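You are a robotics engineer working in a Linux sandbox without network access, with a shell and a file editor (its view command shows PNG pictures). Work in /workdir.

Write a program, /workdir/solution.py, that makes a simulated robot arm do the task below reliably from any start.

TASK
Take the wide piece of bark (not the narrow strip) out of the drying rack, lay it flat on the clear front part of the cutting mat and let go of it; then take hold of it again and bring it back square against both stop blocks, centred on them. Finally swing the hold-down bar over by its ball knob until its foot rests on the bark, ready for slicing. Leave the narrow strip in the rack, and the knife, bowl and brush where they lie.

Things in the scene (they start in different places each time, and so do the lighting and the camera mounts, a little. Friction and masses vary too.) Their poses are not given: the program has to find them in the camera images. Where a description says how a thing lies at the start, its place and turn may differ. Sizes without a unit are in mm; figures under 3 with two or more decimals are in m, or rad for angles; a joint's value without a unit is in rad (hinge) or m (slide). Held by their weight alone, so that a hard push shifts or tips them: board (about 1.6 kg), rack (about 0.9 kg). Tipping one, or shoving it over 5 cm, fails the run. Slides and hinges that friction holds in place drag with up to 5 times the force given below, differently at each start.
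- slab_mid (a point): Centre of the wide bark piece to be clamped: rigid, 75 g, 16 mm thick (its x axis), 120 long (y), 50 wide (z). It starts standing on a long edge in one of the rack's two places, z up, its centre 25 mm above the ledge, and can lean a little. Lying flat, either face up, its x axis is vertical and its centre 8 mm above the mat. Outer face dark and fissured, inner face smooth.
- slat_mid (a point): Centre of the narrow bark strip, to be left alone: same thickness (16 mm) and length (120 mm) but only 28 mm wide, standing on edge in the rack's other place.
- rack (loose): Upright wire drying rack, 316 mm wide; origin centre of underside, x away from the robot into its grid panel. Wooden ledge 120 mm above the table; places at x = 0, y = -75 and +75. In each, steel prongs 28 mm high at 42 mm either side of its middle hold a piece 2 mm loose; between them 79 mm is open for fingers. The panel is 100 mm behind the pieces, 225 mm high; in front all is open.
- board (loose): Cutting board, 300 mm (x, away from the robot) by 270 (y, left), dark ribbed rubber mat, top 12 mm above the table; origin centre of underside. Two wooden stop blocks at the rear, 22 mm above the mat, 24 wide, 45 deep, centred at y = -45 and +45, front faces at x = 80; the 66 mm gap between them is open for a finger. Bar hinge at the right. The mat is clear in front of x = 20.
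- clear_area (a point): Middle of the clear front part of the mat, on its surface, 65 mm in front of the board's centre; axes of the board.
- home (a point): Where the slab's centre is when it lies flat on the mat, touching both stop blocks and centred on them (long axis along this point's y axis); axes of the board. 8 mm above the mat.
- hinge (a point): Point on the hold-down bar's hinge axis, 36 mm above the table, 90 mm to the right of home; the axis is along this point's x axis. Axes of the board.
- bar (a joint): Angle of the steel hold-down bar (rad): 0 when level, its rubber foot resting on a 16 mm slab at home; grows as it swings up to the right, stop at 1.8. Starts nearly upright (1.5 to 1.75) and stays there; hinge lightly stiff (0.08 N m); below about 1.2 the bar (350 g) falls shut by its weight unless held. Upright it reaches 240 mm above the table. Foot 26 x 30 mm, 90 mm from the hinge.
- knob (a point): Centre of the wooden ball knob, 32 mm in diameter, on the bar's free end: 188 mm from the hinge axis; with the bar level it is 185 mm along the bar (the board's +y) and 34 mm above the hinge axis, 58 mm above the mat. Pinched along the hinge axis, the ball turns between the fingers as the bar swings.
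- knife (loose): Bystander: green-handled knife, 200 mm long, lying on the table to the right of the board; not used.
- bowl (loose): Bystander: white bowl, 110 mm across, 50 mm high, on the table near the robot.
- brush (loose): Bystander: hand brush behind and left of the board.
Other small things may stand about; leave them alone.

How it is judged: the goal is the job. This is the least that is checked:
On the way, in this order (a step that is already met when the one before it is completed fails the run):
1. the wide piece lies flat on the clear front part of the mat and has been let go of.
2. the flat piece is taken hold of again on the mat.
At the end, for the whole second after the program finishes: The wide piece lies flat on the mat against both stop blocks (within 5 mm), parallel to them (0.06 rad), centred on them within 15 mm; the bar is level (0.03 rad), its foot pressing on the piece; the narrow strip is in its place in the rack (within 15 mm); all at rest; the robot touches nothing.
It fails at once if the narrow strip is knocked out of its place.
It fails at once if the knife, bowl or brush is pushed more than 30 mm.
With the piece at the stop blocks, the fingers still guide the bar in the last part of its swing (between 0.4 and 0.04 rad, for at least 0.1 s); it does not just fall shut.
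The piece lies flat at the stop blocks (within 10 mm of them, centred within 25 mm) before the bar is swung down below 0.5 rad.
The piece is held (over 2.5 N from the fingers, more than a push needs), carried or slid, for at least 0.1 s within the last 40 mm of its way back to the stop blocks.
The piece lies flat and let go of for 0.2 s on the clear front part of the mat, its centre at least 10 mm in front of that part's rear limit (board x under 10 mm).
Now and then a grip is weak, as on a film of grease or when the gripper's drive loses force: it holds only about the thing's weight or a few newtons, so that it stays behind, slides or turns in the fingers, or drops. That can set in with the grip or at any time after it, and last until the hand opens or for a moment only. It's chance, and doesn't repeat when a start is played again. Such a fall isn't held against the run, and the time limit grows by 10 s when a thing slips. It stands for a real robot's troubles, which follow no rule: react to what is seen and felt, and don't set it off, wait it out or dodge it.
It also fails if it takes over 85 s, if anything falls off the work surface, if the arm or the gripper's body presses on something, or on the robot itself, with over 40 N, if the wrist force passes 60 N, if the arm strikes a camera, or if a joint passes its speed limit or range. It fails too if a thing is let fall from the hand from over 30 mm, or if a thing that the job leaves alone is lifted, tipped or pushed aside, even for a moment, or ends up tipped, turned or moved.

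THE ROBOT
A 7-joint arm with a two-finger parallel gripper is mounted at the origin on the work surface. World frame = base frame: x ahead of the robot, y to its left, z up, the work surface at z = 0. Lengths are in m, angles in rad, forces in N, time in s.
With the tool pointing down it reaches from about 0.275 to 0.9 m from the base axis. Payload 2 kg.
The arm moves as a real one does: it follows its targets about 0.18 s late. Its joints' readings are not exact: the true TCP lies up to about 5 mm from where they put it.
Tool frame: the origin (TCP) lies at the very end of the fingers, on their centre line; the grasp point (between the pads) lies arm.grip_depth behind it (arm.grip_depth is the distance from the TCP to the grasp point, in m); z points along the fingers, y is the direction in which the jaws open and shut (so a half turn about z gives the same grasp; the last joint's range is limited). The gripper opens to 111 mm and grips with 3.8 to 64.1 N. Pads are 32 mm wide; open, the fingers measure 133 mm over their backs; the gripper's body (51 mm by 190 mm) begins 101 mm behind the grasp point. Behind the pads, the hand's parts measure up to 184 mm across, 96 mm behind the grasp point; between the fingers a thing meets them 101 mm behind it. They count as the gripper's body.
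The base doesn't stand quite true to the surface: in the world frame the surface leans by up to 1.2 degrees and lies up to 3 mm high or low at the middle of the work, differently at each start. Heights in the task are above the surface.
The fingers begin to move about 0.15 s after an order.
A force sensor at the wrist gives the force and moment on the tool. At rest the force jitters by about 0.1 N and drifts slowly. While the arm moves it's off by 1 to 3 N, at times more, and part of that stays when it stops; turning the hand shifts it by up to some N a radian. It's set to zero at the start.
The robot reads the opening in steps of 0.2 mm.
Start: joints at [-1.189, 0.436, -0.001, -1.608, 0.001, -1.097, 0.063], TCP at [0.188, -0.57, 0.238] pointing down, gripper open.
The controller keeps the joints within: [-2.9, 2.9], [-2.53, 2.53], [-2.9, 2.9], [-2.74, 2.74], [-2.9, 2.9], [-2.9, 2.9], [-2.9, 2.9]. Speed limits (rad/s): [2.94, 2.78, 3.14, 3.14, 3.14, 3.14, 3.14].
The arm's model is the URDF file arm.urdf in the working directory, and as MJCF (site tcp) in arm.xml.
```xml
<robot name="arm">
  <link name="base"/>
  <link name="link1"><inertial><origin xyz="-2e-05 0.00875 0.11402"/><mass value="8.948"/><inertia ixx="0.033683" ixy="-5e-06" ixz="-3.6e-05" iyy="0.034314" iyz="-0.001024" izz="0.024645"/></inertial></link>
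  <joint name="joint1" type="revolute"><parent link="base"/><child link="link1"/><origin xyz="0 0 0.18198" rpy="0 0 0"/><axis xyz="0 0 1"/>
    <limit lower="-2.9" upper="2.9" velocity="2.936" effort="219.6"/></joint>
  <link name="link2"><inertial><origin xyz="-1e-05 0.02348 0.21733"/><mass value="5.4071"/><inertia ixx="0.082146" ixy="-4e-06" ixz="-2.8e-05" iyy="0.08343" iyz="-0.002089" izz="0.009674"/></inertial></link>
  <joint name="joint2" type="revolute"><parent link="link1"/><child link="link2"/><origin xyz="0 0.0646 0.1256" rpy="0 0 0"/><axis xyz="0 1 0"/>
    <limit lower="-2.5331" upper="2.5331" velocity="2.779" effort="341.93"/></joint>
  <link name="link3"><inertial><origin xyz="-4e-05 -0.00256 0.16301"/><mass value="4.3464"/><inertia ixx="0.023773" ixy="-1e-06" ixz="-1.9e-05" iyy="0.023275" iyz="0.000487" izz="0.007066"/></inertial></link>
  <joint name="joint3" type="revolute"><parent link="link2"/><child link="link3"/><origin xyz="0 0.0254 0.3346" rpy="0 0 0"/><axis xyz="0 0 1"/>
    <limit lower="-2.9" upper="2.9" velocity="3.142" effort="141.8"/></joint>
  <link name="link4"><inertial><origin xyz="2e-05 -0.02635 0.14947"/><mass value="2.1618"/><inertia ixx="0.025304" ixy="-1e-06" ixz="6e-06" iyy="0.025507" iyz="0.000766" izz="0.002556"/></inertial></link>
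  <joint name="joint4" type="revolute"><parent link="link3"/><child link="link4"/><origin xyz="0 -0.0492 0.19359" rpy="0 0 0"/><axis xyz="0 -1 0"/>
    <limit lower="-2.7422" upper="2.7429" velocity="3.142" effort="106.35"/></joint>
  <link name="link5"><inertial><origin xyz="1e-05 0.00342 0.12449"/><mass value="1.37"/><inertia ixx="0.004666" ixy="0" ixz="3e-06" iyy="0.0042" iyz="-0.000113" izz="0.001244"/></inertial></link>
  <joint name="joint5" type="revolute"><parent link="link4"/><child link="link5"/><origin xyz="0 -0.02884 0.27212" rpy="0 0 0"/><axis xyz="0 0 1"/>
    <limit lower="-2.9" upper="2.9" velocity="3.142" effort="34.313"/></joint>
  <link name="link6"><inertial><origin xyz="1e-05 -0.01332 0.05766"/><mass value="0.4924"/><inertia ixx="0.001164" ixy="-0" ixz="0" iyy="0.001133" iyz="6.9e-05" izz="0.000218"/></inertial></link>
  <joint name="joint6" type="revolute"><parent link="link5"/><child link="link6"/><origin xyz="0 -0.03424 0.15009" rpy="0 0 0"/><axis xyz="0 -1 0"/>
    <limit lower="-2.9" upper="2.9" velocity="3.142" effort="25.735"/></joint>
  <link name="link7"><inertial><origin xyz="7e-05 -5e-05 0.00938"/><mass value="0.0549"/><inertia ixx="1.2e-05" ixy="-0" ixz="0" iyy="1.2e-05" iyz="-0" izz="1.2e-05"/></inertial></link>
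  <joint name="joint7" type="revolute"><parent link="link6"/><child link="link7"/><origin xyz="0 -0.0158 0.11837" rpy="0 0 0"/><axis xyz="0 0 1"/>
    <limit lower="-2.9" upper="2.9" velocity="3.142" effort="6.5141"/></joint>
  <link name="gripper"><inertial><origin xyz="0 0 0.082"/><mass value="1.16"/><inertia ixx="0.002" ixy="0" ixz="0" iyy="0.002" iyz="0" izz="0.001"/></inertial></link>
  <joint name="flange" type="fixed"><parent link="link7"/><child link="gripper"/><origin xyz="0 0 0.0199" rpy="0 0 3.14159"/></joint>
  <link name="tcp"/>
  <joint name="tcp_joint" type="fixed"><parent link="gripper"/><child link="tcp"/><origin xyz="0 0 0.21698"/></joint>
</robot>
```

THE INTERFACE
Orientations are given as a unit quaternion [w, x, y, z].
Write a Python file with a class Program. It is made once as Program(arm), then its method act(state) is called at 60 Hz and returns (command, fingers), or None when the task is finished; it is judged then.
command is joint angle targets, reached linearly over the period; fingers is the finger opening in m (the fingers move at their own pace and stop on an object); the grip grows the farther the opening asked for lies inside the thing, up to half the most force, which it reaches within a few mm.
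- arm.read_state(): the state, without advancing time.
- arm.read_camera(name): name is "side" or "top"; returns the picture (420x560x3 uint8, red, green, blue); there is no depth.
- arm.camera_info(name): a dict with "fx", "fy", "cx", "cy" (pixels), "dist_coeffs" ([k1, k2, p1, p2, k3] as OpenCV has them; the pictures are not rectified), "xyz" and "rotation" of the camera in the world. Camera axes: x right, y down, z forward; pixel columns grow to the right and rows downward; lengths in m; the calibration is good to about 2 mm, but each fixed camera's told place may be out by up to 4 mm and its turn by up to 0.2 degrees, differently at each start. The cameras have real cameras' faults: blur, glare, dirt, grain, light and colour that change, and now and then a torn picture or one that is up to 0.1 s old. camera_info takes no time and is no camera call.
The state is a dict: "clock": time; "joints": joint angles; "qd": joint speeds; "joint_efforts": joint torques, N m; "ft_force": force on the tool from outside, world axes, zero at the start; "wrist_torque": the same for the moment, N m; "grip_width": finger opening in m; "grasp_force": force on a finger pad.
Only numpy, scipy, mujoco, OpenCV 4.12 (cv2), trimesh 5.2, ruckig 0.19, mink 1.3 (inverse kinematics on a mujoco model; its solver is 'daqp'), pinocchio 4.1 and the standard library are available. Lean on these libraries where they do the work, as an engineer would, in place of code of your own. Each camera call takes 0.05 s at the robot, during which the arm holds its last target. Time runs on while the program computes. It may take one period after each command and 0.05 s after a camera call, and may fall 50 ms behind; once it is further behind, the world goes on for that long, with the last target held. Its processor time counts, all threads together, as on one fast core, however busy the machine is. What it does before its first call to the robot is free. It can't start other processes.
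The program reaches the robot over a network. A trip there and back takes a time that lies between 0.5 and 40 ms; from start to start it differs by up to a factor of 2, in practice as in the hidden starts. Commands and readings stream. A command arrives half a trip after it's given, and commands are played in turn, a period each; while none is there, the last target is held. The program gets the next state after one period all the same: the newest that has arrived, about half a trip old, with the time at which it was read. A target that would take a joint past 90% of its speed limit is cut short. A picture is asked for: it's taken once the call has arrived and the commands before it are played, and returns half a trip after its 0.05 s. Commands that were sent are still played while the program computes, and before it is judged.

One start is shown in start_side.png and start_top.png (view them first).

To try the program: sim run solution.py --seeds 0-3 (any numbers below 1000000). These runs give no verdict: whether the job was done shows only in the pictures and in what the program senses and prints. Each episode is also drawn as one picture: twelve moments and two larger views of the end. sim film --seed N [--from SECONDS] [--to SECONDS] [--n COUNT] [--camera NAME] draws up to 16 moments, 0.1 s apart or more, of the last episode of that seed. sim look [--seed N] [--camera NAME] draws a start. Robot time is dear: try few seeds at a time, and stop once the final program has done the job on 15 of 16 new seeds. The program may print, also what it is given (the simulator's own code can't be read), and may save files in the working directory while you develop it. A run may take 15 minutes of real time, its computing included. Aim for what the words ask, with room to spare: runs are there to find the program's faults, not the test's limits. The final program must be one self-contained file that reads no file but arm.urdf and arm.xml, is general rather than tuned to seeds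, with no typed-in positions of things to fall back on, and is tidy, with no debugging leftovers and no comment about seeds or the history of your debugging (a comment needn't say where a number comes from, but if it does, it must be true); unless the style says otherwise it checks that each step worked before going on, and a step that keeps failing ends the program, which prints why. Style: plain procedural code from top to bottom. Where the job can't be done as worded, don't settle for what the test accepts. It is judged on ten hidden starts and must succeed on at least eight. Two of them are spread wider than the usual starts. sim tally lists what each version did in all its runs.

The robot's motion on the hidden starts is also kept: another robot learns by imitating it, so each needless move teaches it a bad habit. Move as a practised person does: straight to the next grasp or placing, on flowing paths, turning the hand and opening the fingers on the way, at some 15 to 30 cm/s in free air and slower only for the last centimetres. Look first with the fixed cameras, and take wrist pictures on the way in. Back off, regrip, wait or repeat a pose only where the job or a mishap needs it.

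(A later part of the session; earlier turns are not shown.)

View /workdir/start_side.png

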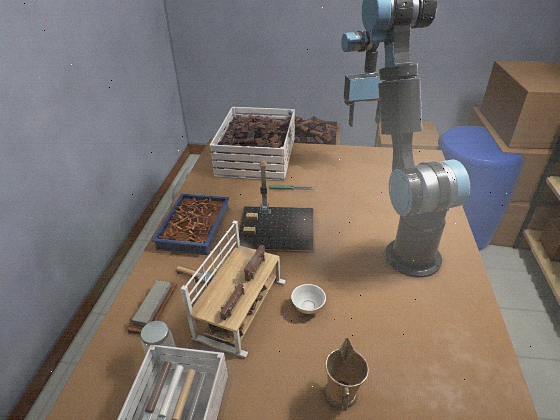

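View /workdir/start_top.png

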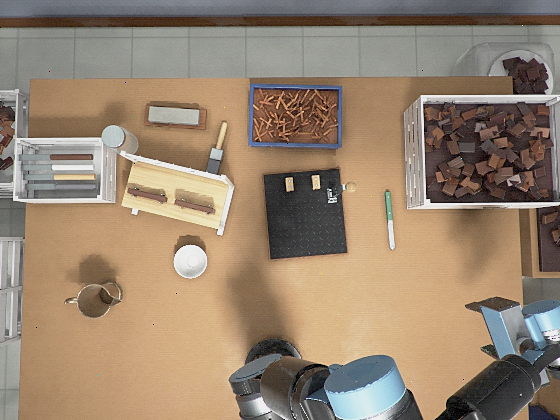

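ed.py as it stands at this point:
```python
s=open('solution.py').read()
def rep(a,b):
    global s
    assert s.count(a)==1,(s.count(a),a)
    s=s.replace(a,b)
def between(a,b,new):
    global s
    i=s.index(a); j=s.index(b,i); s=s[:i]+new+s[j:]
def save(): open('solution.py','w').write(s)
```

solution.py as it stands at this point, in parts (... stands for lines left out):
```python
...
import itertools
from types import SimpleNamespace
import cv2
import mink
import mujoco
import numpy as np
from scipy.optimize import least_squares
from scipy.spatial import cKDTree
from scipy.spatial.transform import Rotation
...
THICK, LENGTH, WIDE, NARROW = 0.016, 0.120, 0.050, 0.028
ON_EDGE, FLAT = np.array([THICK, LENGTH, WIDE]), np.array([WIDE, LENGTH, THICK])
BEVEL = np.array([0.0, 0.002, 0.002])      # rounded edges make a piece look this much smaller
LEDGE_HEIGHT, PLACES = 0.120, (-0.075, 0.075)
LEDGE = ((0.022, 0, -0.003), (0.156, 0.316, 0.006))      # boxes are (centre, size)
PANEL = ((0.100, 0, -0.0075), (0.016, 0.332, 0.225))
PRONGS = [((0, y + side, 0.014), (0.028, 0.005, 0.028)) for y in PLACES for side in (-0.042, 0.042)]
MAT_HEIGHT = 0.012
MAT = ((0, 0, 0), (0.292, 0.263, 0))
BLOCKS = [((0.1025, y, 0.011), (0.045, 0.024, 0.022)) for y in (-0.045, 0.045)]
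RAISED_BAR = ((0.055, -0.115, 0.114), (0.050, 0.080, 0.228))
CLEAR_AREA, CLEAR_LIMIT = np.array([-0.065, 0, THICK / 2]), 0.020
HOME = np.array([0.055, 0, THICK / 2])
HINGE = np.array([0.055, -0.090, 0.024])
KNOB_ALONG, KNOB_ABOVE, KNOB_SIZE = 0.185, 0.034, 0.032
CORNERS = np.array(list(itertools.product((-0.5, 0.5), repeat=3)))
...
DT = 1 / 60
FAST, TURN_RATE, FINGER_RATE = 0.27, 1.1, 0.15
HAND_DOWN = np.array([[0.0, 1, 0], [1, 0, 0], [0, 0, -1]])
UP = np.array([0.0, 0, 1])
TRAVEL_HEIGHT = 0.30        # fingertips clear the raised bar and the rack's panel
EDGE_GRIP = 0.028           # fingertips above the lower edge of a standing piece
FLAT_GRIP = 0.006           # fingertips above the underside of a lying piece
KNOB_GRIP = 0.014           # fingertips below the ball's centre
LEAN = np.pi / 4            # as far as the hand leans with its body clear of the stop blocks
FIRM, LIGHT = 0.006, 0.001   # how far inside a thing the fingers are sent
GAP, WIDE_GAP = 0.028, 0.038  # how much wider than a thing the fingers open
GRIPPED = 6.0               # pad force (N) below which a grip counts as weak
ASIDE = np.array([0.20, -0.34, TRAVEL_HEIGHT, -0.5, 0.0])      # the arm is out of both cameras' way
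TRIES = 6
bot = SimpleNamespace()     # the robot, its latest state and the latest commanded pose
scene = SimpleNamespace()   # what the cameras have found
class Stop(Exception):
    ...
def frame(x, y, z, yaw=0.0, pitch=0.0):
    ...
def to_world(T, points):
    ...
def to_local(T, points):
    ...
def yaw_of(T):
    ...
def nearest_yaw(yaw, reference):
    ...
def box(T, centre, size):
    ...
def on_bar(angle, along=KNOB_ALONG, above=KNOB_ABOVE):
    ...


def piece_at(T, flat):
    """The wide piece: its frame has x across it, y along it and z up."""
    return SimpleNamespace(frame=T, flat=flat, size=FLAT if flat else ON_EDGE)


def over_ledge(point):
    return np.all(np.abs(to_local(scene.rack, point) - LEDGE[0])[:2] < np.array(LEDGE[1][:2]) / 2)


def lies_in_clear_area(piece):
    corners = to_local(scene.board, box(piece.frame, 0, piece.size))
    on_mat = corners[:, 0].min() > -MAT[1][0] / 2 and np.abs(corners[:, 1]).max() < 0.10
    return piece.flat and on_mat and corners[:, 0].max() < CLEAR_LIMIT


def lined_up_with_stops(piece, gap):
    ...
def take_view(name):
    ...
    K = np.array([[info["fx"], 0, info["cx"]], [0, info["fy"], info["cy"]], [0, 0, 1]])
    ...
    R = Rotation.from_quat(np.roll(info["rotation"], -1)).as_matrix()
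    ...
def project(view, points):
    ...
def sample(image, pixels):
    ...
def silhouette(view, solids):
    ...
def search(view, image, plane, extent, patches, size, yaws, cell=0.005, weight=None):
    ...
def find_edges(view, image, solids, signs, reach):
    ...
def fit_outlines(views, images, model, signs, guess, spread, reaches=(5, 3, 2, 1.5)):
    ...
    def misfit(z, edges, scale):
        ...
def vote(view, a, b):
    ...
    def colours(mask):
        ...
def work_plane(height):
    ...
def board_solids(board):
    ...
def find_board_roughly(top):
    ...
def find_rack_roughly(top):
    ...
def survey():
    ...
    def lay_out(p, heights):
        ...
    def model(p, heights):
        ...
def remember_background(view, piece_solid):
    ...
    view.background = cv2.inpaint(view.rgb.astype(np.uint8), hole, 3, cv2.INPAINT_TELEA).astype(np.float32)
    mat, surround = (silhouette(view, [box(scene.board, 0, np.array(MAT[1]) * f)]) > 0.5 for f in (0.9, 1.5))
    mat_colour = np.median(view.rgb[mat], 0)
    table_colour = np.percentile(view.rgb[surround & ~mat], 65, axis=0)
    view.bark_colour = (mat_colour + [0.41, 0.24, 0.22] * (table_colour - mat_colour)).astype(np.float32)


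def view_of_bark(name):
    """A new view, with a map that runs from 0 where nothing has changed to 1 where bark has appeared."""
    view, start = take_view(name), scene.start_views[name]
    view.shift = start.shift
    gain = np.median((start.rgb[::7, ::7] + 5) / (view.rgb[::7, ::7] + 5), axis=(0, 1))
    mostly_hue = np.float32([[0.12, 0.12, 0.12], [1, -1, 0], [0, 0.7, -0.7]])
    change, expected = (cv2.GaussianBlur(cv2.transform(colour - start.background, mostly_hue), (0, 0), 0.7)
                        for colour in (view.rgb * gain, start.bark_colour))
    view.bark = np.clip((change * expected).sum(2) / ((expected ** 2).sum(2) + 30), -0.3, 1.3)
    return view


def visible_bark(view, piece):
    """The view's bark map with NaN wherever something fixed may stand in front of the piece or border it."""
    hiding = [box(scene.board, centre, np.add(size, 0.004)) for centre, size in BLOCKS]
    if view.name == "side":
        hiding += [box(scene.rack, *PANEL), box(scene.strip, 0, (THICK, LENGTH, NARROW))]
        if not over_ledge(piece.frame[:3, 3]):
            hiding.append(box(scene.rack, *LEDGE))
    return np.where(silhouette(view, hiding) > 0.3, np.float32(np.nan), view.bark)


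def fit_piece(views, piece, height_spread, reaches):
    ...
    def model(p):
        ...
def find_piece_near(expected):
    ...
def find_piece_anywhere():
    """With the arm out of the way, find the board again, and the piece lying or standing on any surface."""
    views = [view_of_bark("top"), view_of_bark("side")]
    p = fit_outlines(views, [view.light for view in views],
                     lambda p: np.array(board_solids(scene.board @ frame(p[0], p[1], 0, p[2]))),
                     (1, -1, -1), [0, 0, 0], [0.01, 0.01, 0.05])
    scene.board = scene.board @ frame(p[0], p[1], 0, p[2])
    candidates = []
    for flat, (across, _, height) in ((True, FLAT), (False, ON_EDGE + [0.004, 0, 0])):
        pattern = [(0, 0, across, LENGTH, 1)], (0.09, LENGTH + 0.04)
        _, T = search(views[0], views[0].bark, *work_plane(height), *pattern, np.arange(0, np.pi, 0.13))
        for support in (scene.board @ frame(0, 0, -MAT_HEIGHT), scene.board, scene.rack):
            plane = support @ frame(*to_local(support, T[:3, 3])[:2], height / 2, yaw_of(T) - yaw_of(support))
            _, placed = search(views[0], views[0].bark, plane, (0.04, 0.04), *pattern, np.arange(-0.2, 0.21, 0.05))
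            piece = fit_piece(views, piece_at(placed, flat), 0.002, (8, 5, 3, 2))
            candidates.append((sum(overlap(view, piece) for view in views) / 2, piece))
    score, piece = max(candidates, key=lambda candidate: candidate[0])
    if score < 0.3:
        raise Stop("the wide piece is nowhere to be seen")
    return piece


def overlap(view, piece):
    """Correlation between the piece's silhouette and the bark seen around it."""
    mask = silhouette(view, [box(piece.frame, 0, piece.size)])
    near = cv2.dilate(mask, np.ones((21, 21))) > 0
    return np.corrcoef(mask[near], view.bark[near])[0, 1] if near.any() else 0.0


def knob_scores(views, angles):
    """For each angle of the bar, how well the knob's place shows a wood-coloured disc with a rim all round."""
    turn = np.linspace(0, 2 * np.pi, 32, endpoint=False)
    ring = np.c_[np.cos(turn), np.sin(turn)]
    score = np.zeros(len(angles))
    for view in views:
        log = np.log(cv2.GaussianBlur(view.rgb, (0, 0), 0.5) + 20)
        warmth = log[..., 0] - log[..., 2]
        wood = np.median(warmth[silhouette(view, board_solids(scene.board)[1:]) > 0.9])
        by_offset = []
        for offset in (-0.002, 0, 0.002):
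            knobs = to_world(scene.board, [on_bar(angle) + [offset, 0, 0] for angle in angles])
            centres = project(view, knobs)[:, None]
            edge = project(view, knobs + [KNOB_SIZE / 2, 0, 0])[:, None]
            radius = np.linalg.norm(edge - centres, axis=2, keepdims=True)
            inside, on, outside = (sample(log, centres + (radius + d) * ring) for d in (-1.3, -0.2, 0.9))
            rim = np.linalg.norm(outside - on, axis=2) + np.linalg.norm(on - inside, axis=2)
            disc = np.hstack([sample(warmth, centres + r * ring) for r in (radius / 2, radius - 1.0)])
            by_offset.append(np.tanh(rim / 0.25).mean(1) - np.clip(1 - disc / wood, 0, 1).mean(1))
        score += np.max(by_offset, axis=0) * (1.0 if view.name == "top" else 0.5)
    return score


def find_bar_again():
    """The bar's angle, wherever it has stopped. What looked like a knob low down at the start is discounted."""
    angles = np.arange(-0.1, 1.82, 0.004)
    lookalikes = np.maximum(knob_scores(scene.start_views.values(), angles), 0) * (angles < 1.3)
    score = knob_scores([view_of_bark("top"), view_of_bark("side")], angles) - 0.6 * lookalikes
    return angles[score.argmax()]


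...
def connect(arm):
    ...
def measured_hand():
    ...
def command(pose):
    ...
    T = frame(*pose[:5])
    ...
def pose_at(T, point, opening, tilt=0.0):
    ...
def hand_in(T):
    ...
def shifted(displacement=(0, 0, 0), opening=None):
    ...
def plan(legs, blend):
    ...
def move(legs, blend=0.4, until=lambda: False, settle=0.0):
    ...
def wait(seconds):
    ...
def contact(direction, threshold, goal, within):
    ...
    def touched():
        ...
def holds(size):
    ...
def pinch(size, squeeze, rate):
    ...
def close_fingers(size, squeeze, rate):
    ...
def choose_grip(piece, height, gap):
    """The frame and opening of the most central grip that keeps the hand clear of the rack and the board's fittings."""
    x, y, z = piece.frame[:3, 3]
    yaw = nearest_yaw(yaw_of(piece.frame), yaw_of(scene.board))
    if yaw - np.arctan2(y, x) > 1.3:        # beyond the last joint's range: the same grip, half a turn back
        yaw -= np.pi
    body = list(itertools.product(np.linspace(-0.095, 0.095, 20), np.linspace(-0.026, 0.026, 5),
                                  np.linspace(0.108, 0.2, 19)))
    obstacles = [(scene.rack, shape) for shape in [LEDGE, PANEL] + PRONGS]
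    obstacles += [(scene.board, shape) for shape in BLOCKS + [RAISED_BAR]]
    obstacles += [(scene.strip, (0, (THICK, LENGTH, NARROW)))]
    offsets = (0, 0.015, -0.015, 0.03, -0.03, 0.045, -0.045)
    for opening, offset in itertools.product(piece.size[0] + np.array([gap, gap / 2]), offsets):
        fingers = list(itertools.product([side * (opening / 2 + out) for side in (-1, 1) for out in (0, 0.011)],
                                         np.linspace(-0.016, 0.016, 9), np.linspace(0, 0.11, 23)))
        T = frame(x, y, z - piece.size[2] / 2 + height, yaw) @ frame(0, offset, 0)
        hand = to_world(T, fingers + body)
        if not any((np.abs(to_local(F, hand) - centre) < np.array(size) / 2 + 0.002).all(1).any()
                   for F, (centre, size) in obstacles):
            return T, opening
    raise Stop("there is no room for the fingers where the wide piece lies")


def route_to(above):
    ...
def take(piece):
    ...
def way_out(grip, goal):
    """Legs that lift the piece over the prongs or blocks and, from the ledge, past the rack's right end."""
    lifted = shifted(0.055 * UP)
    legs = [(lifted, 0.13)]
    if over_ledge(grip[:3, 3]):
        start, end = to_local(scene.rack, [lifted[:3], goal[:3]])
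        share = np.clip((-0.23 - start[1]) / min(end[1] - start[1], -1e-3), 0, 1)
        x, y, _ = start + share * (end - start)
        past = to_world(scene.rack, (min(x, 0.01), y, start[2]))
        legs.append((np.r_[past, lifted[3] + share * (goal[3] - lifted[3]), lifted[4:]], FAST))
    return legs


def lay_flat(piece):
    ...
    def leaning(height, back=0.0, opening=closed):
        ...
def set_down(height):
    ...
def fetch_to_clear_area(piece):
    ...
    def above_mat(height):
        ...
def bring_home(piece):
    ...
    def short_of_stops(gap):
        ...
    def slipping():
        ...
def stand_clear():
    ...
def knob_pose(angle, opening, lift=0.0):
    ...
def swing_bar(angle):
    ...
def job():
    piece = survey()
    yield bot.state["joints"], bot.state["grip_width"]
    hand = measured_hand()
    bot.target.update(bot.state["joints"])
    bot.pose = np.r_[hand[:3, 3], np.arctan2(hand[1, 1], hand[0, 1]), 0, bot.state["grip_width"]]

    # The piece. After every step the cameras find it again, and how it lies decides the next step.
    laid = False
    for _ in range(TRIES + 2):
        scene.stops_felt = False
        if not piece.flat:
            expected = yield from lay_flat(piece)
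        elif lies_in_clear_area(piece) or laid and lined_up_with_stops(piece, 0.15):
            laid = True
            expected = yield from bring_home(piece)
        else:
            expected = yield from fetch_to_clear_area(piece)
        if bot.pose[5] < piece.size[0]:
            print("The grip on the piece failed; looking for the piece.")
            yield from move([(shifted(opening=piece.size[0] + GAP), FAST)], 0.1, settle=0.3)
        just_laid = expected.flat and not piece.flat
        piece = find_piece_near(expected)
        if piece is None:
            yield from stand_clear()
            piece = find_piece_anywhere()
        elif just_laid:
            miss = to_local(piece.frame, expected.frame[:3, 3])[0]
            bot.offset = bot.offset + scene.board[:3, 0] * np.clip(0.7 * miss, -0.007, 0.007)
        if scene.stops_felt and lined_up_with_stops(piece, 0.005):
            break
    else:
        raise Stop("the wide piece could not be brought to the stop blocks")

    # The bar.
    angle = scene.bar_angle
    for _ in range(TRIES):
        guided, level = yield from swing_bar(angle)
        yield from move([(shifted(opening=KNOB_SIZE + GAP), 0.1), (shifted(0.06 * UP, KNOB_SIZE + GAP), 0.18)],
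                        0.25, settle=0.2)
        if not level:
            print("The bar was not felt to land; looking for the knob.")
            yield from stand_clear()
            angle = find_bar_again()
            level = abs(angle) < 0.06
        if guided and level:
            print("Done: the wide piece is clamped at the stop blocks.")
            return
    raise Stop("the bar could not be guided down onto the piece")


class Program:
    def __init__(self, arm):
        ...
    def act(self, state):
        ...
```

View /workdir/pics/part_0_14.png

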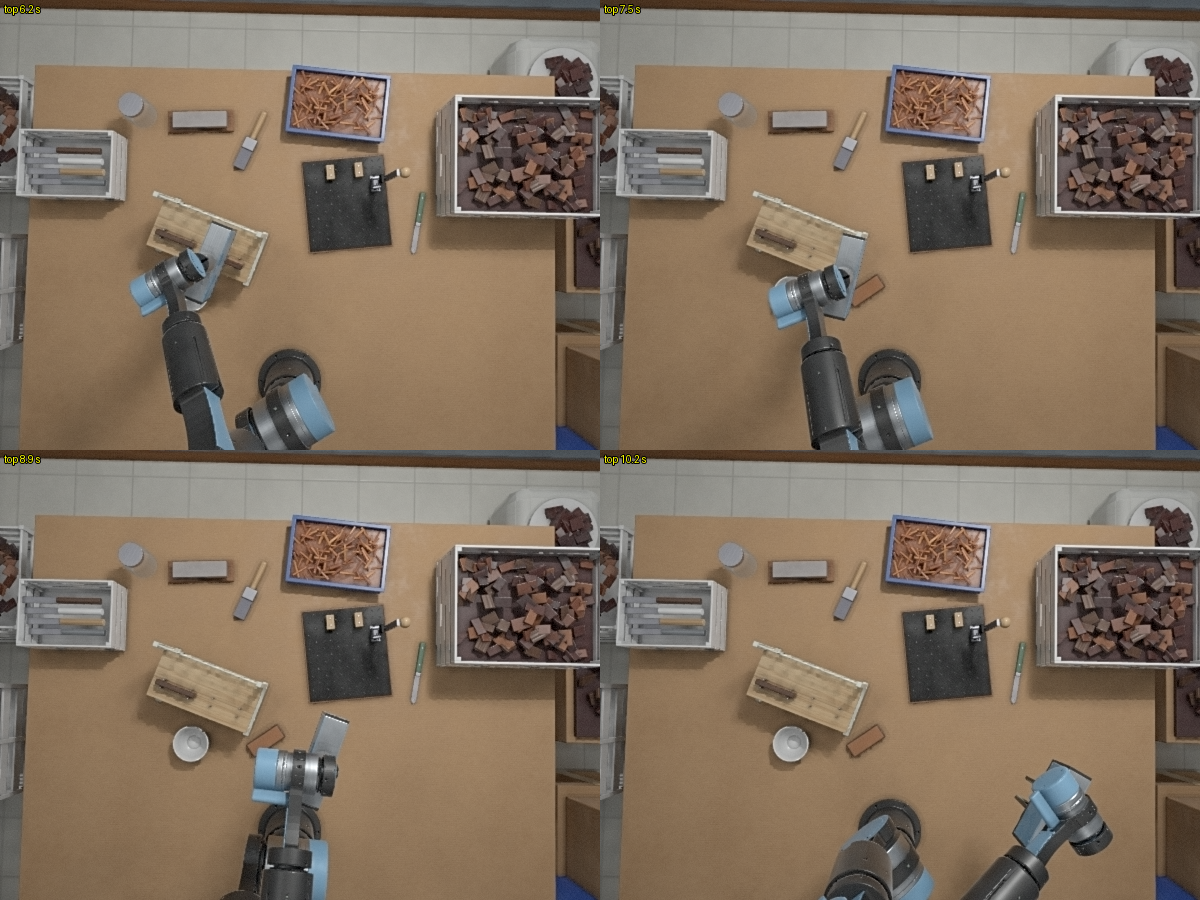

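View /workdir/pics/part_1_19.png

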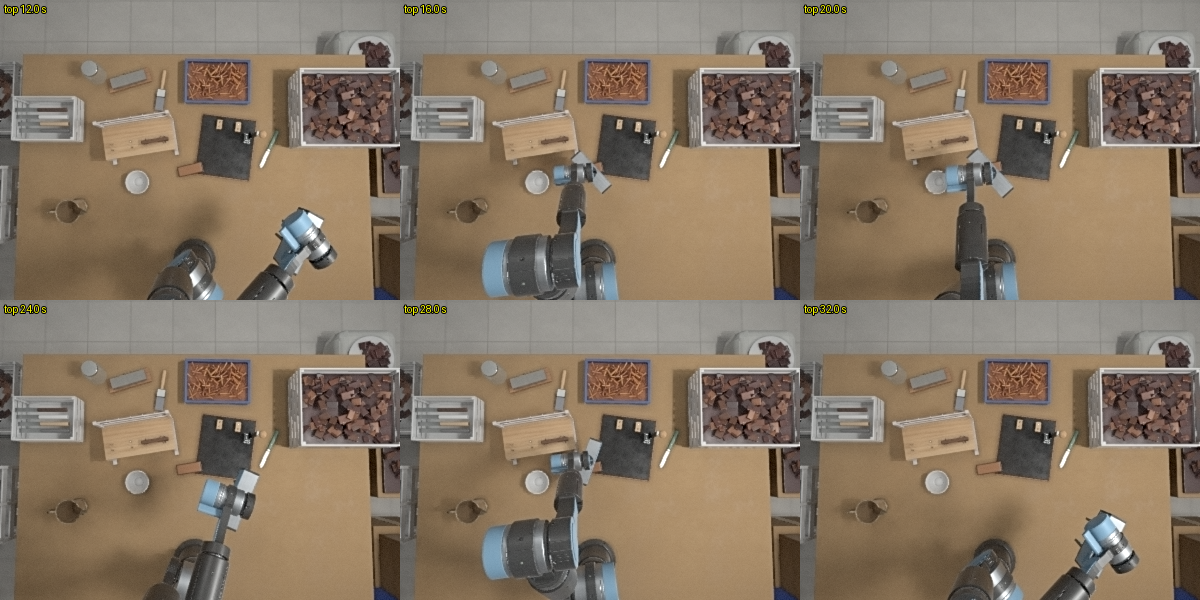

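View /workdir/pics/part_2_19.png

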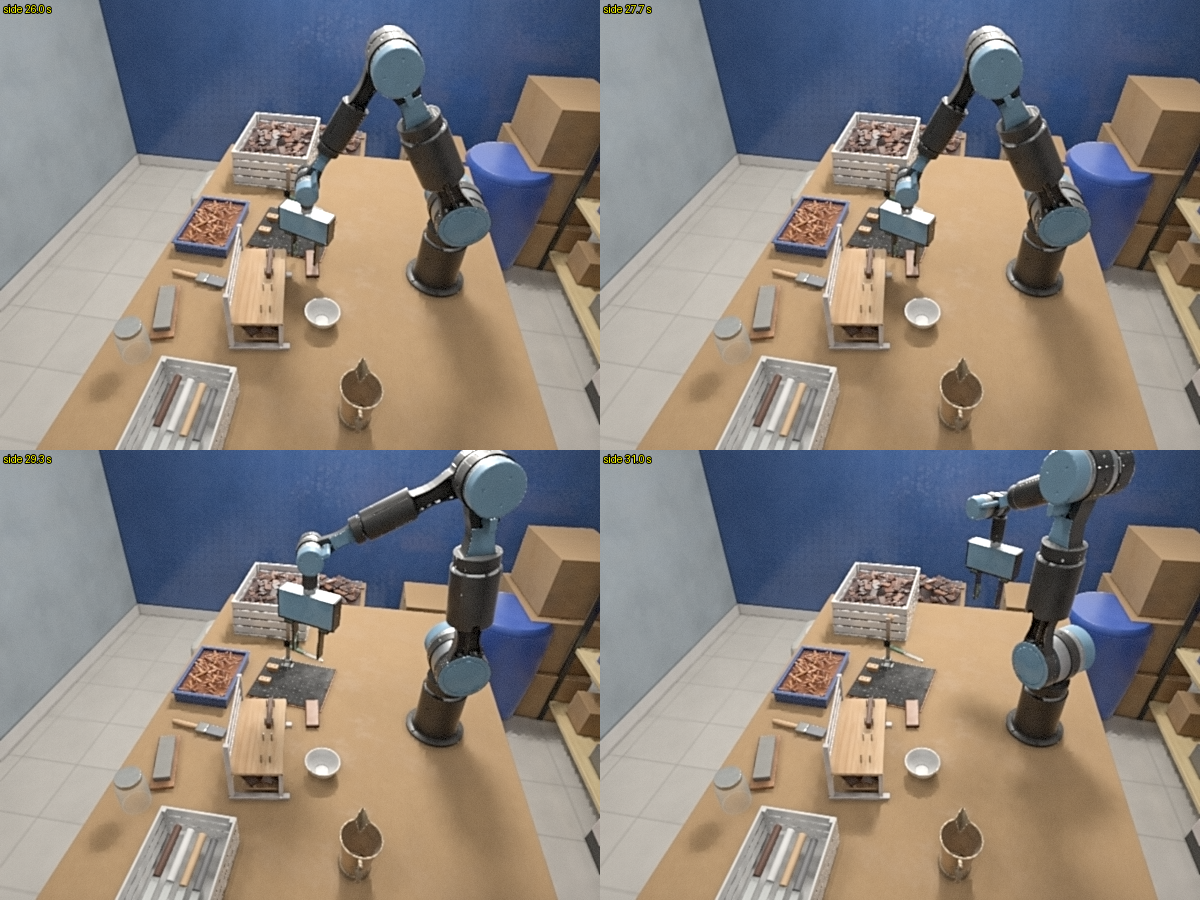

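```bash
cd /workdir; mkdir -p drops; cat > grab.py <<'E'
def find_piece_anywhere(*a):
    V=[take_view('top'),take_view('side')]
    pickle.dump((V,dict(vars(scene)),DROP[0]),open('drops/%d.pkl'%os.getpid(),'wb')); raise Stop('saved')
def find_piece_near(*a): DROP.append(bot.pose.copy()); return None
DROP=[]; job=_job
E
mk(){ (cat solution.py hooks.py fault.py grab.py; echo "STEP,DELAY='$2',$3") > $1; }
mk f1.py lay_flat 0.75; mk f2.py lay_flat 1.2; mk f3.py lay_flat 2.0
sim run f1.py --seeds 14,21,22,9 | grep ^seed.*:; sim run f2.py --seeds 11,4,23,24 | grep ^seed.*:; sim run f3.py --seeds 19,25,26,13 | grep ^seed.*:; ls drops
```

```text
seed 14: ran (11.67 s, 0.37 s of it while the program computed)
seed 21: ran (12.66 s, 0.34 s of it while the program computed)
seed 22: ran (11.94 s, 0.25 s of it while the program computed)
seed 9: ran (12.33 s, 0.38 s of it while the program computed)
seed 9 drawn, picture: /workdir/pics/film_80_9.png
seed 14 drawn, picture: /workdir/pics/film_80_14.png
seed 21 drawn, picture: /workdir/pics/film_80_21.png
seed 22 drawn, picture: /workdir/pics/film_80_22.png
seed 11: ran (12.85 s, 0.39 s of it while the program computed)
seed 4: ran (11.91 s, 0.34 s of it while the program computed)
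seed 23: ran (12.43 s, 0.26 s of it while the program computed)
seed 24: ran (13.1 s, 0.38 s of it while the program computed)
seed 4 drawn, picture: /workdir/pics/film_84_4.png
seed 11 drawn, picture: /workdir/pics/film_84_11.png
seed 23 drawn, picture: /workdir/pics/film_84_23.png
seed 24 drawn, picture: /workdir/pics/film_84_24.png
seed 19: ran (13.65 s, 0.33 s of it while the program computed)
seed 25: ran (12.94 s, 0.33 s of it while the program computed)
seed 26: ran (12.61 s, 0.32 s of it while the program computed)
seed 13: ran (13.88 s, 0.35 s of it while the program computed)
seed 13 drawn, picture: /workdir/pics/film_88_13.png
seed 19 drawn, picture: /workdir/pics/film_88_19.png
seed 25 drawn, picture: /workdir/pics/film_88_25.png
seed 26 drawn, picture: /workdir/pics/film_88_26.png
11832.pkl
11834.pkl
11835.pkl
11836.pkl
1723.pkl
1724.pkl
1725.pkl
1726.pkl
6638.pkl
6639.pkl
6640.pkl
6642.pkl
```

```bash
cd /workdir; cat > t9.py <<'E'
import pickle,glob,numpy as np,cv2,solution as s
out=[]
for f in sorted(glob.glob('drops/*')):
    V,sc,pose=pickle.load(open(f,'rb')); vars(s.scene).update(sc); v=V[0]
    s.take_view=lambda n:[v for v in V if v.name==n][0]
    v=s.view_of_bark('top'); st=sc['start_views']['top']
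    gain=np.median((st.rgb[::7,::7]+5)/(v.rgb[::7,::7]+5),axis=(0,1))
    def red(x): l=np.log(cv2.GaussianBlur(x,(0,0),.9)+20); return l[...,0]-l[...,1]
    d=(red(v.rgb*gain)-red(st.background))/.1
    c=s.project(v,np.r_[pose[:2],0.05]).astype(int)-65
    out.append(np.hstack([cv2.resize(np.clip(x[c[1]:c[1]+130,c[0]:c[0]+130],0,255).astype(np.uint8),(300,300)) for x in (v.rgb,np.dstack([v.bark*150+50]*3),np.dstack([d*150+50]*3))]))
cv2.imwrite('pics/z.png',np.vstack([np.hstack(out[k:k+2]) for k in range(0,len(out),2)])[...,::-1])
E
python t9.py
```

View /workdir/pics/z.png

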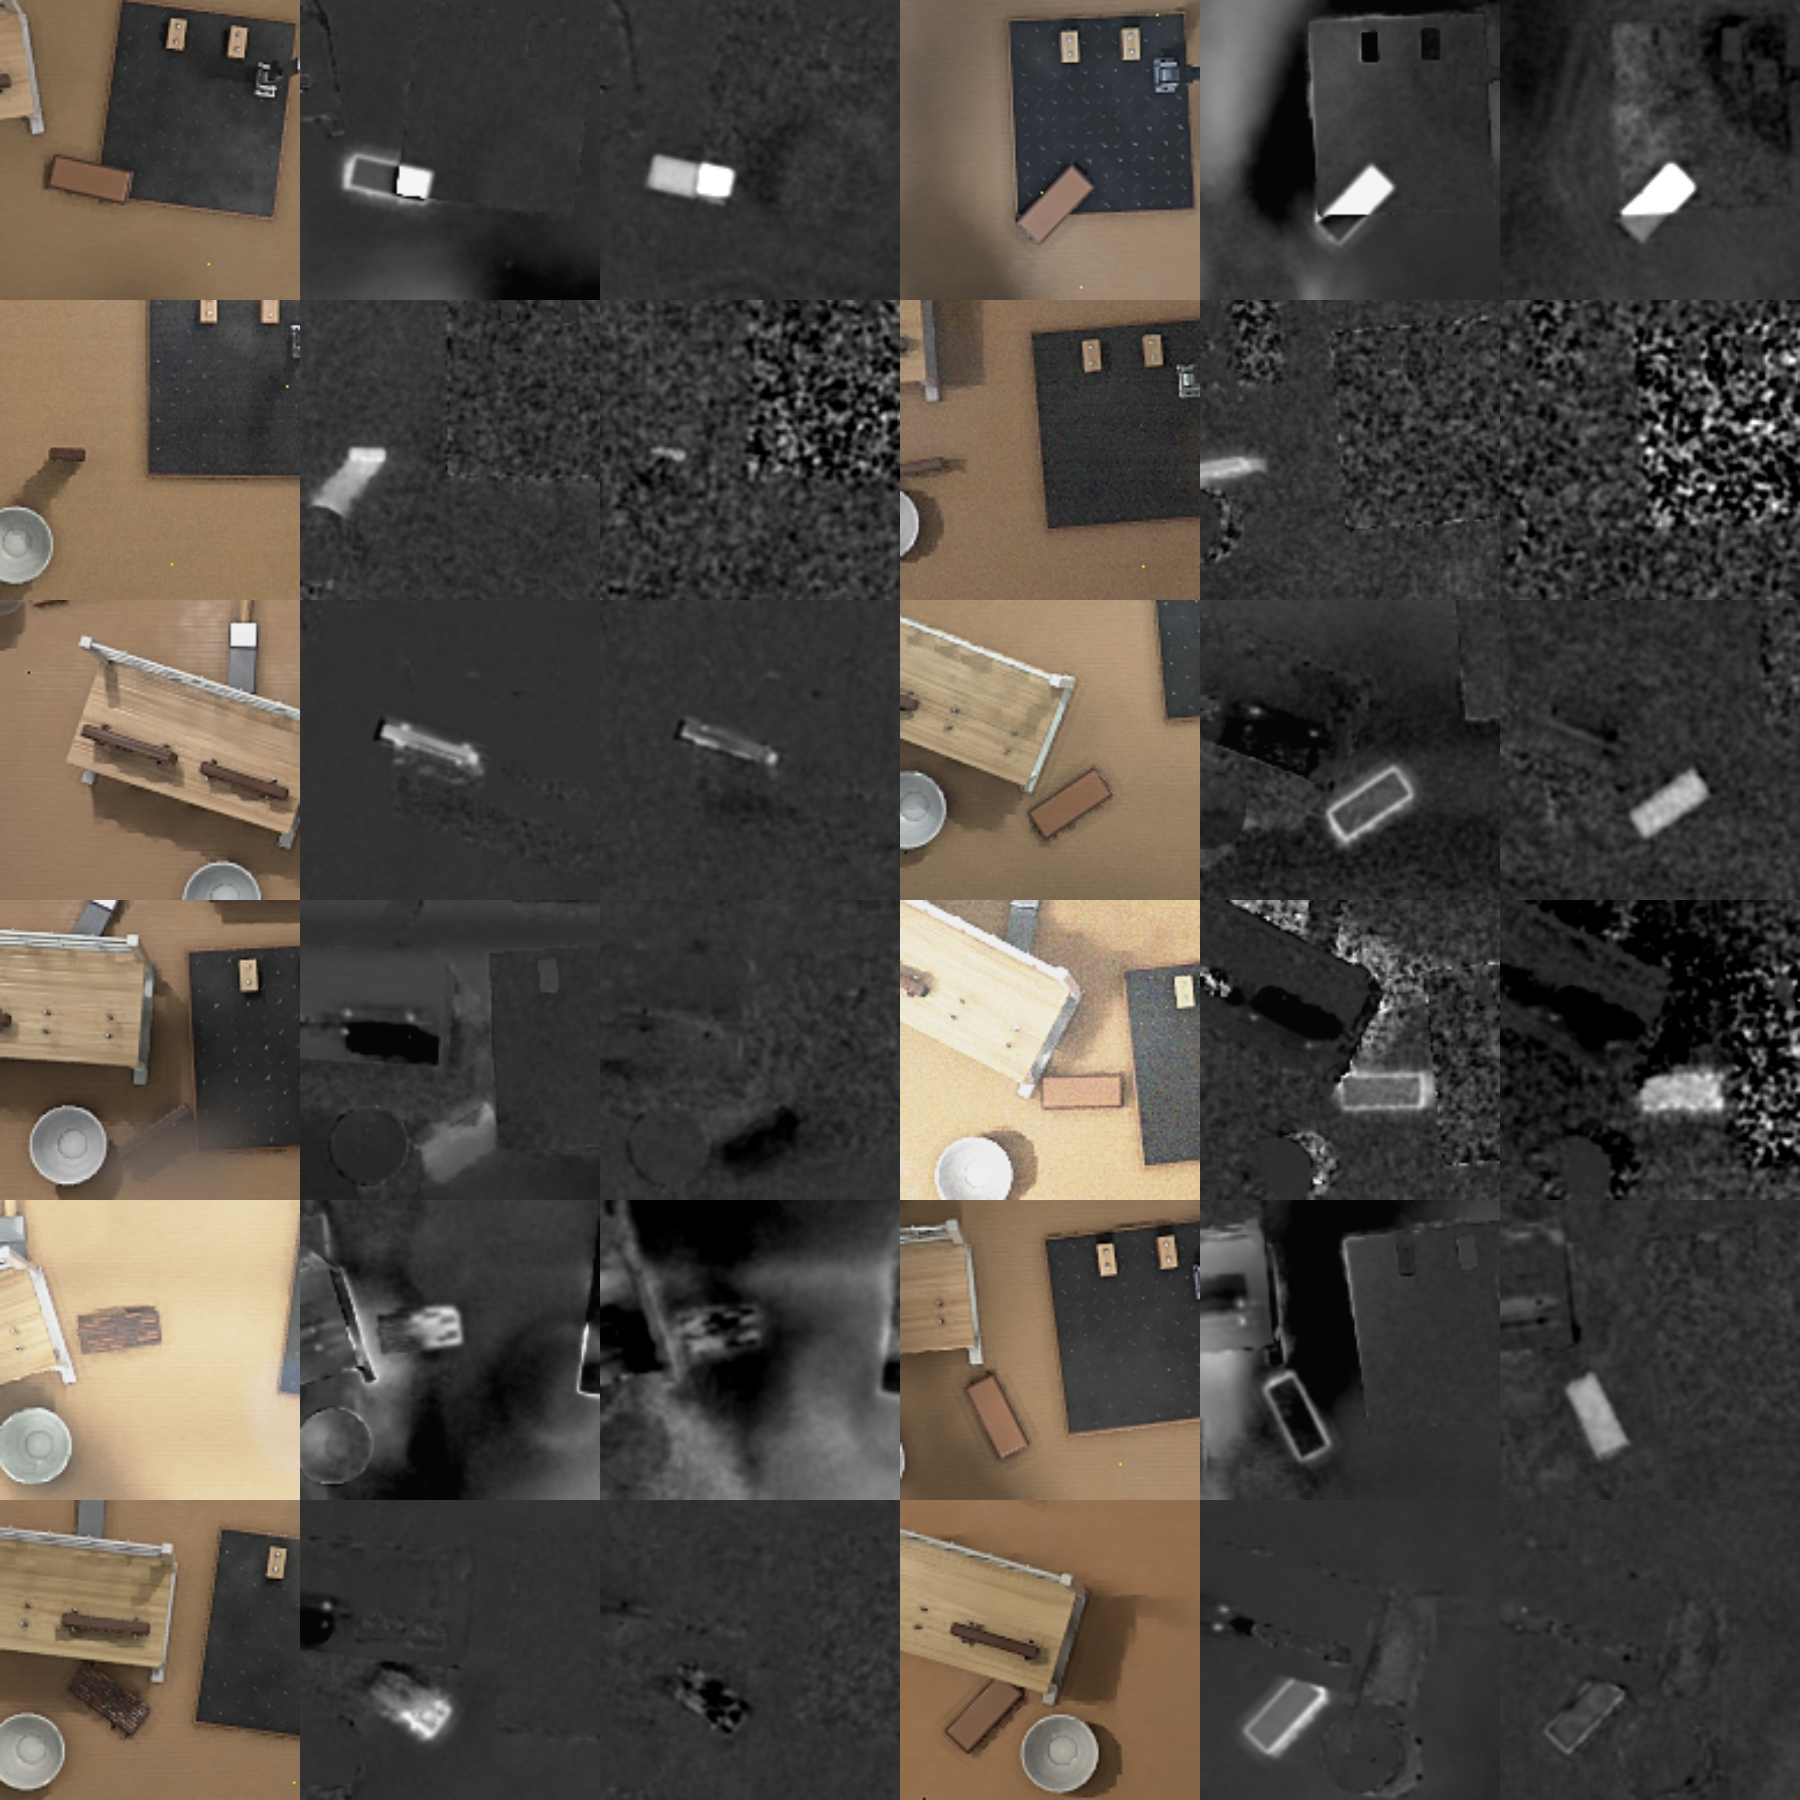

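```bash
cd /workdir; python - <<'E'
from ed import *
between('def view_of_bark(','def visible_bark(','''def new_view(name):
    """A view with the start's calibration and colour balance."""
    view, start = take_view(name), scene.start_views[name]
    view.shift = start.shift
    view.rgb *= np.median((start.rgb[::7, ::7] + 5) / (view.rgb[::7, ::7] + 5), axis=(0, 1))
    return view


def bark_by_colour(view):
    """A map from 0, where nothing has changed since the start, to 1, where the bark's dark colour has appeared."""
    start = scene.start_views[view.name]
    mostly_hue = np.float32([[0.12, 0.12, 0.12], [1, -1, 0], [0, 0.7, -0.7]])
    change, expected = (cv2.GaussianBlur(cv2.transform(colour - start.background, mostly_hue), (0, 0), 0.7)
                        for colour in (view.rgb, start.bark_colour))
    return np.clip((change * expected).sum(2) / ((expected ** 2).sum(2) + 30), -0.3, 1.3)


def bark_by_hue(view):
    """A grainier map of the same kind, blind to shadows, that also shows the light inner face on the table."""
    now, before = (np.log(cv2.GaussianBlur(rgb, (0, 0), 1.0) + 20) @ np.float32([1, -1.7, 0.7])
                   for rgb in (view.rgb, scene.start_views[view.name].background))
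    return np.clip((now - before) / 0.12, -0.3, 1.3)


''')
between('def visible_bark(','def knob_scores(','''def visible(view, bark, piece):
    """The bark map with NaN wherever something fixed may stand in front of the piece or border it."""
    hiding = [box(scene.board, centre, np.add(size, 0.004)) for centre, size in BLOCKS]
    if view.name == "side":
        hiding += [box(scene.rack, *PANEL), box(scene.strip, 0, (THICK, LENGTH, NARROW))]
    if to_local(scene.rack, piece.frame[:3, 3])[2] < 0:
        hiding.append(box(scene.rack, *LEDGE))
    return np.where(silhouette(view, hiding) > 0.3, np.float32(np.nan), bark)


def fit_piece(views, maps, piece, height_spread, reaches):
    """Refine the piece's pose. Its lower edges are often lost in shade, so how much of them shows is fitted too."""
    def model(p):
        return box(piece.frame @ frame(*p[:4]), p[4] / 2 * UP, piece.size - BEVEL - p[4] * UP)[None]

    p = fit_outlines(views, maps, model, (-1,), [0, 0, 0, 0, 0.006], [0.008, 0.008, height_spread, 0.08, 0.006], reaches)
    return piece_at(piece.frame @ frame(*p[:4]), piece.flat)


def find_piece_near(expected):
    """Look from the side, under the hand, for the piece about where it should be; None if it is not seen there."""
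    view = new_view("side")
    bark = visible(view, bark_by_colour(view), expected)
    across, _, height = expected.size
    score, T = search(view, bark, expected.frame, (0.02, 0.03), [(0, 0, across, LENGTH + 0.7 * height, 1)],
                      (across + 0.03, LENGTH + 0.05), np.arange(-0.24, 0.25, 0.06), cell=0.003)
    if score < 0.6:
        return None
    return fit_piece([view], [bark], piece_at(T, expected.flat), 1e-5, (4, 3, 2))


def find_lost_piece(last_place):
    """With the arm out of the way, find the board again, and the piece lying or standing around where it was lost."""
    top, side = views = [new_view("top"), new_view("side")]
    p = fit_outlines(views, [view.light for view in views],
                     lambda p: np.array(board_solids(scene.board @ frame(p[0], p[1], 0, p[2]))),
                     (1, -1, -1), [0, 0, 0], [0.01, 0.01, 0.05])
    scene.board = scene.board @ frame(p[0], p[1], 0, p[2])
    candidates = []
    for bark_map, flat in itertools.product((bark_by_colour, bark_by_hue), (True, False)):
        maps = [bark_map(top), bark_map(side)]
        across, _, height = FLAT if flat else ON_EDGE + [0.004, 0, 0]
        pattern = [(0, 0, across, LENGTH, 1)], (0.09, LENGTH + 0.04)
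        _, T = search(top, maps[0], frame(*last_place[:2], height), (0.18, 0.22), *pattern, np.arange(0, np.pi, 0.13))
        for support in (scene.board @ frame(0, 0, -MAT_HEIGHT), scene.board, scene.rack):
            plane = support @ frame(*to_local(support, T[:3, 3])[:2], height / 2, yaw_of(T) - yaw_of(support))
            _, placed = search(top, maps[0], plane, (0.04, 0.04), *pattern, np.arange(-0.2, 0.21, 0.05))
            if not (support is scene.rack and not over(scene.rack, LEDGE, placed[:3, 3], 0.0)
                    or support is scene.board and not over(scene.board, MAT, placed[:3, 3], 0.02)):
                piece = piece_at(placed, flat)
                seen = [visible(view, bark, piece) for view, bark in zip(views, maps)]
                piece = fit_piece(views, seen, piece, 0.002, (8, 5, 3, 2))
                candidates.append((0.6 * overlap(top, seen[0], piece) + 0.4 * overlap(side, seen[1], piece), piece))
    score, piece = max(candidates, key=lambda candidate: candidate[0])
    if score < 0.4:
        raise Stop("the wide piece is not to be seen lying flat or standing on a long edge")
    return piece


def overlap(view, bark, piece):
    """Correlation between the piece's silhouette and the bark seen around it."""
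    mask = silhouette(view, [box(piece.frame, 0, piece.size)])
    near = (cv2.dilate(mask, np.ones((21, 21))) > 0) & np.isfinite(bark)
    return np.corrcoef(mask[near], bark[near])[0, 1] if mask[near].sum() > 20 else 0.0


''')
rep('[view_of_bark("top"), view_of_bark("side")]','[new_view("top"), new_view("side")]')
between('def over_ledge(','def lies_in_clear','''def over(T, shape, point, margin=0.0):
    """Whether a point is above or below a box of the frame T."""
    centre, size = shape
    return np.all(np.abs(to_local(T, point) - centre)[:2] < np.array(size[:2]) / 2 + margin)


''')
rep("over(scene.rack, LEDGE, placed[:3, 3], 0.0)","over(scene.rack, LEDGE, placed[:3, 3])")
rep("    if over_ledge(grip[:3, 3]):","    if to_local(scene.rack, grip[:3, 3])[2] > 0:")
rep('''            yield from stand_clear()
            piece = find_piece_anywhere()
''','''            last_place = bot.pose[:3].copy()
            yield from stand_clear()
            piece = find_lost_piece(last_place)
''')
rep("BLOCKS + [RAISED_BAR]]","BLOCKS + [RAISED_BAR, BOARD]]")
rep("MAT = (","BOARD = ((0, 0, -0.007), (0.300, 0.270, 0.010))\nMAT = (")
save()
E
cat > t9.py <<'E'
import pickle,glob,numpy as np,cv2,solution as s,time
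np.set_printoptions(linewidth=200,precision=2,suppress=True)
out=[]; oo=s.overlap; O=[]
def ov(*a): O.append(oo(*a)); return O[-1]
s.overlap=ov
for f in sorted(glob.glob('drops/*')):
    V,sc,pose=pickle.load(open(f,'rb')); vars(s.scene).update(sc); O.clear()
    s.take_view=lambda n:[v for v in V if v.name==n][0]
    t=time.time()
    try: p=s.find_lost_piece(pose)
    except s.Stop as e: p=None
    t=time.time()-t; g=None
    try: g=p and s.choose_grip(p,.006 if p.flat else .028,.028); g=g and (s.to_local(g[0],p.frame[:3,3])[1].round(3),g[1].round(3))
    except s.Stop: g='noroom'
    print(f,p and (p.flat,s.to_local(s.scene.board,p.frame[:3,3])*1e3),g,np.sort(np.reshape(O,(-1,2))@[.6,.4])[::-1][:4],round(t,1))
    r=[]
    for v in V:
        c=s.project(v,p.frame[:3,3] if p else np.r_[pose[:2],0]).astype(int)-37
        im=cv2.resize(np.clip(v.rgb[c[1]:c[1]+75,c[0]:c[0]+75],0,255).astype(np.uint8),(300,300))
        if p: cv2.polylines(im,[cv2.convexHull(((s.project(v,s.box(p.frame,0,p.size))-c+.5)*4).astype(np.int32))],True,(0,255,0),1)
        r.append(im)
    out.append(np.hstack(r))
cv2.imwrite('pics/z.png',np.vstack([np.hstack(out[k:k+3]) for k in range(0,len(out),3)])[...,::-1])
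E
OMP_NUM_THREADS=1 python t9.py
```

View /workdir/pics/z.png

```text
drops/11832.pkl (True, array([-124.85,  141.13,    7.75])) (np.float64(0.0), np.float64(0.078)) [0.91 0.9  0.69 0.68] 0.8
drops/11834.pkl (True, array([-124.25,   76.08,    8.98])) (np.float64(0.0), np.float64(0.078)) [0.86 0.82 0.76 0.74] 0.7
drops/11835.pkl (True, array([-147.91,  274.05,   -6.2 ])) (np.float64(0.0), np.float64(0.078)) [0.75 0.59 0.52 0.26] 0.5
drops/11836.pkl (False, array([-40.34, 333.32,  14.08])) (np.float64(0.0), np.float64(0.044)) [0.84 0.81 0.67 0.51] 0.5
drops/1723.pkl (False, array([ 30.44, 538.75, 133.22])) (np.float64(0.0), np.float64(0.044)) [0.87 0.8  0.68 0.56] 0.8
drops/1724.pkl (True, array([-256.09,  283.3 ,   -5.57])) noroom [0.94 0.61 0.5  0.36] 0.6
drops/1725.pkl (False, array([-110.83,  189.97,   16.19])) (np.float64(0.0), np.float64(0.044)) [0.74 0.73 0.55 0.55] 0.6
drops/1726.pkl (True, array([-26.77, 209.91,  -2.66])) (np.float64(0.0), np.float64(0.078)) [0.86 0.61 0.36 0.32] 0.6
drops/6638.pkl (True, array([-89.73, 377.73,  -4.93])) (np.float64(0.0), np.float64(0.078)) [0.92 0.42 0.35 0.35] 0.6
drops/6639.pkl (True, array([-106.89,  235.03,   -3.84])) (np.float64(0.0), np.float64(0.078)) [0.89 0.55 0.43 0.33] 0.7
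drops/6640.pkl (True, array([-132.62,  262.82,   -5.92])) noroom [0.93 0.68 0.66 0.57] 0.6
drops/6642.pkl (True, array([-207.1 ,  478.73,   -5.26])) (np.float64(-0.03), np.float64(0.078)) [0.96 0.72 0.54 0.46] 0.6
```

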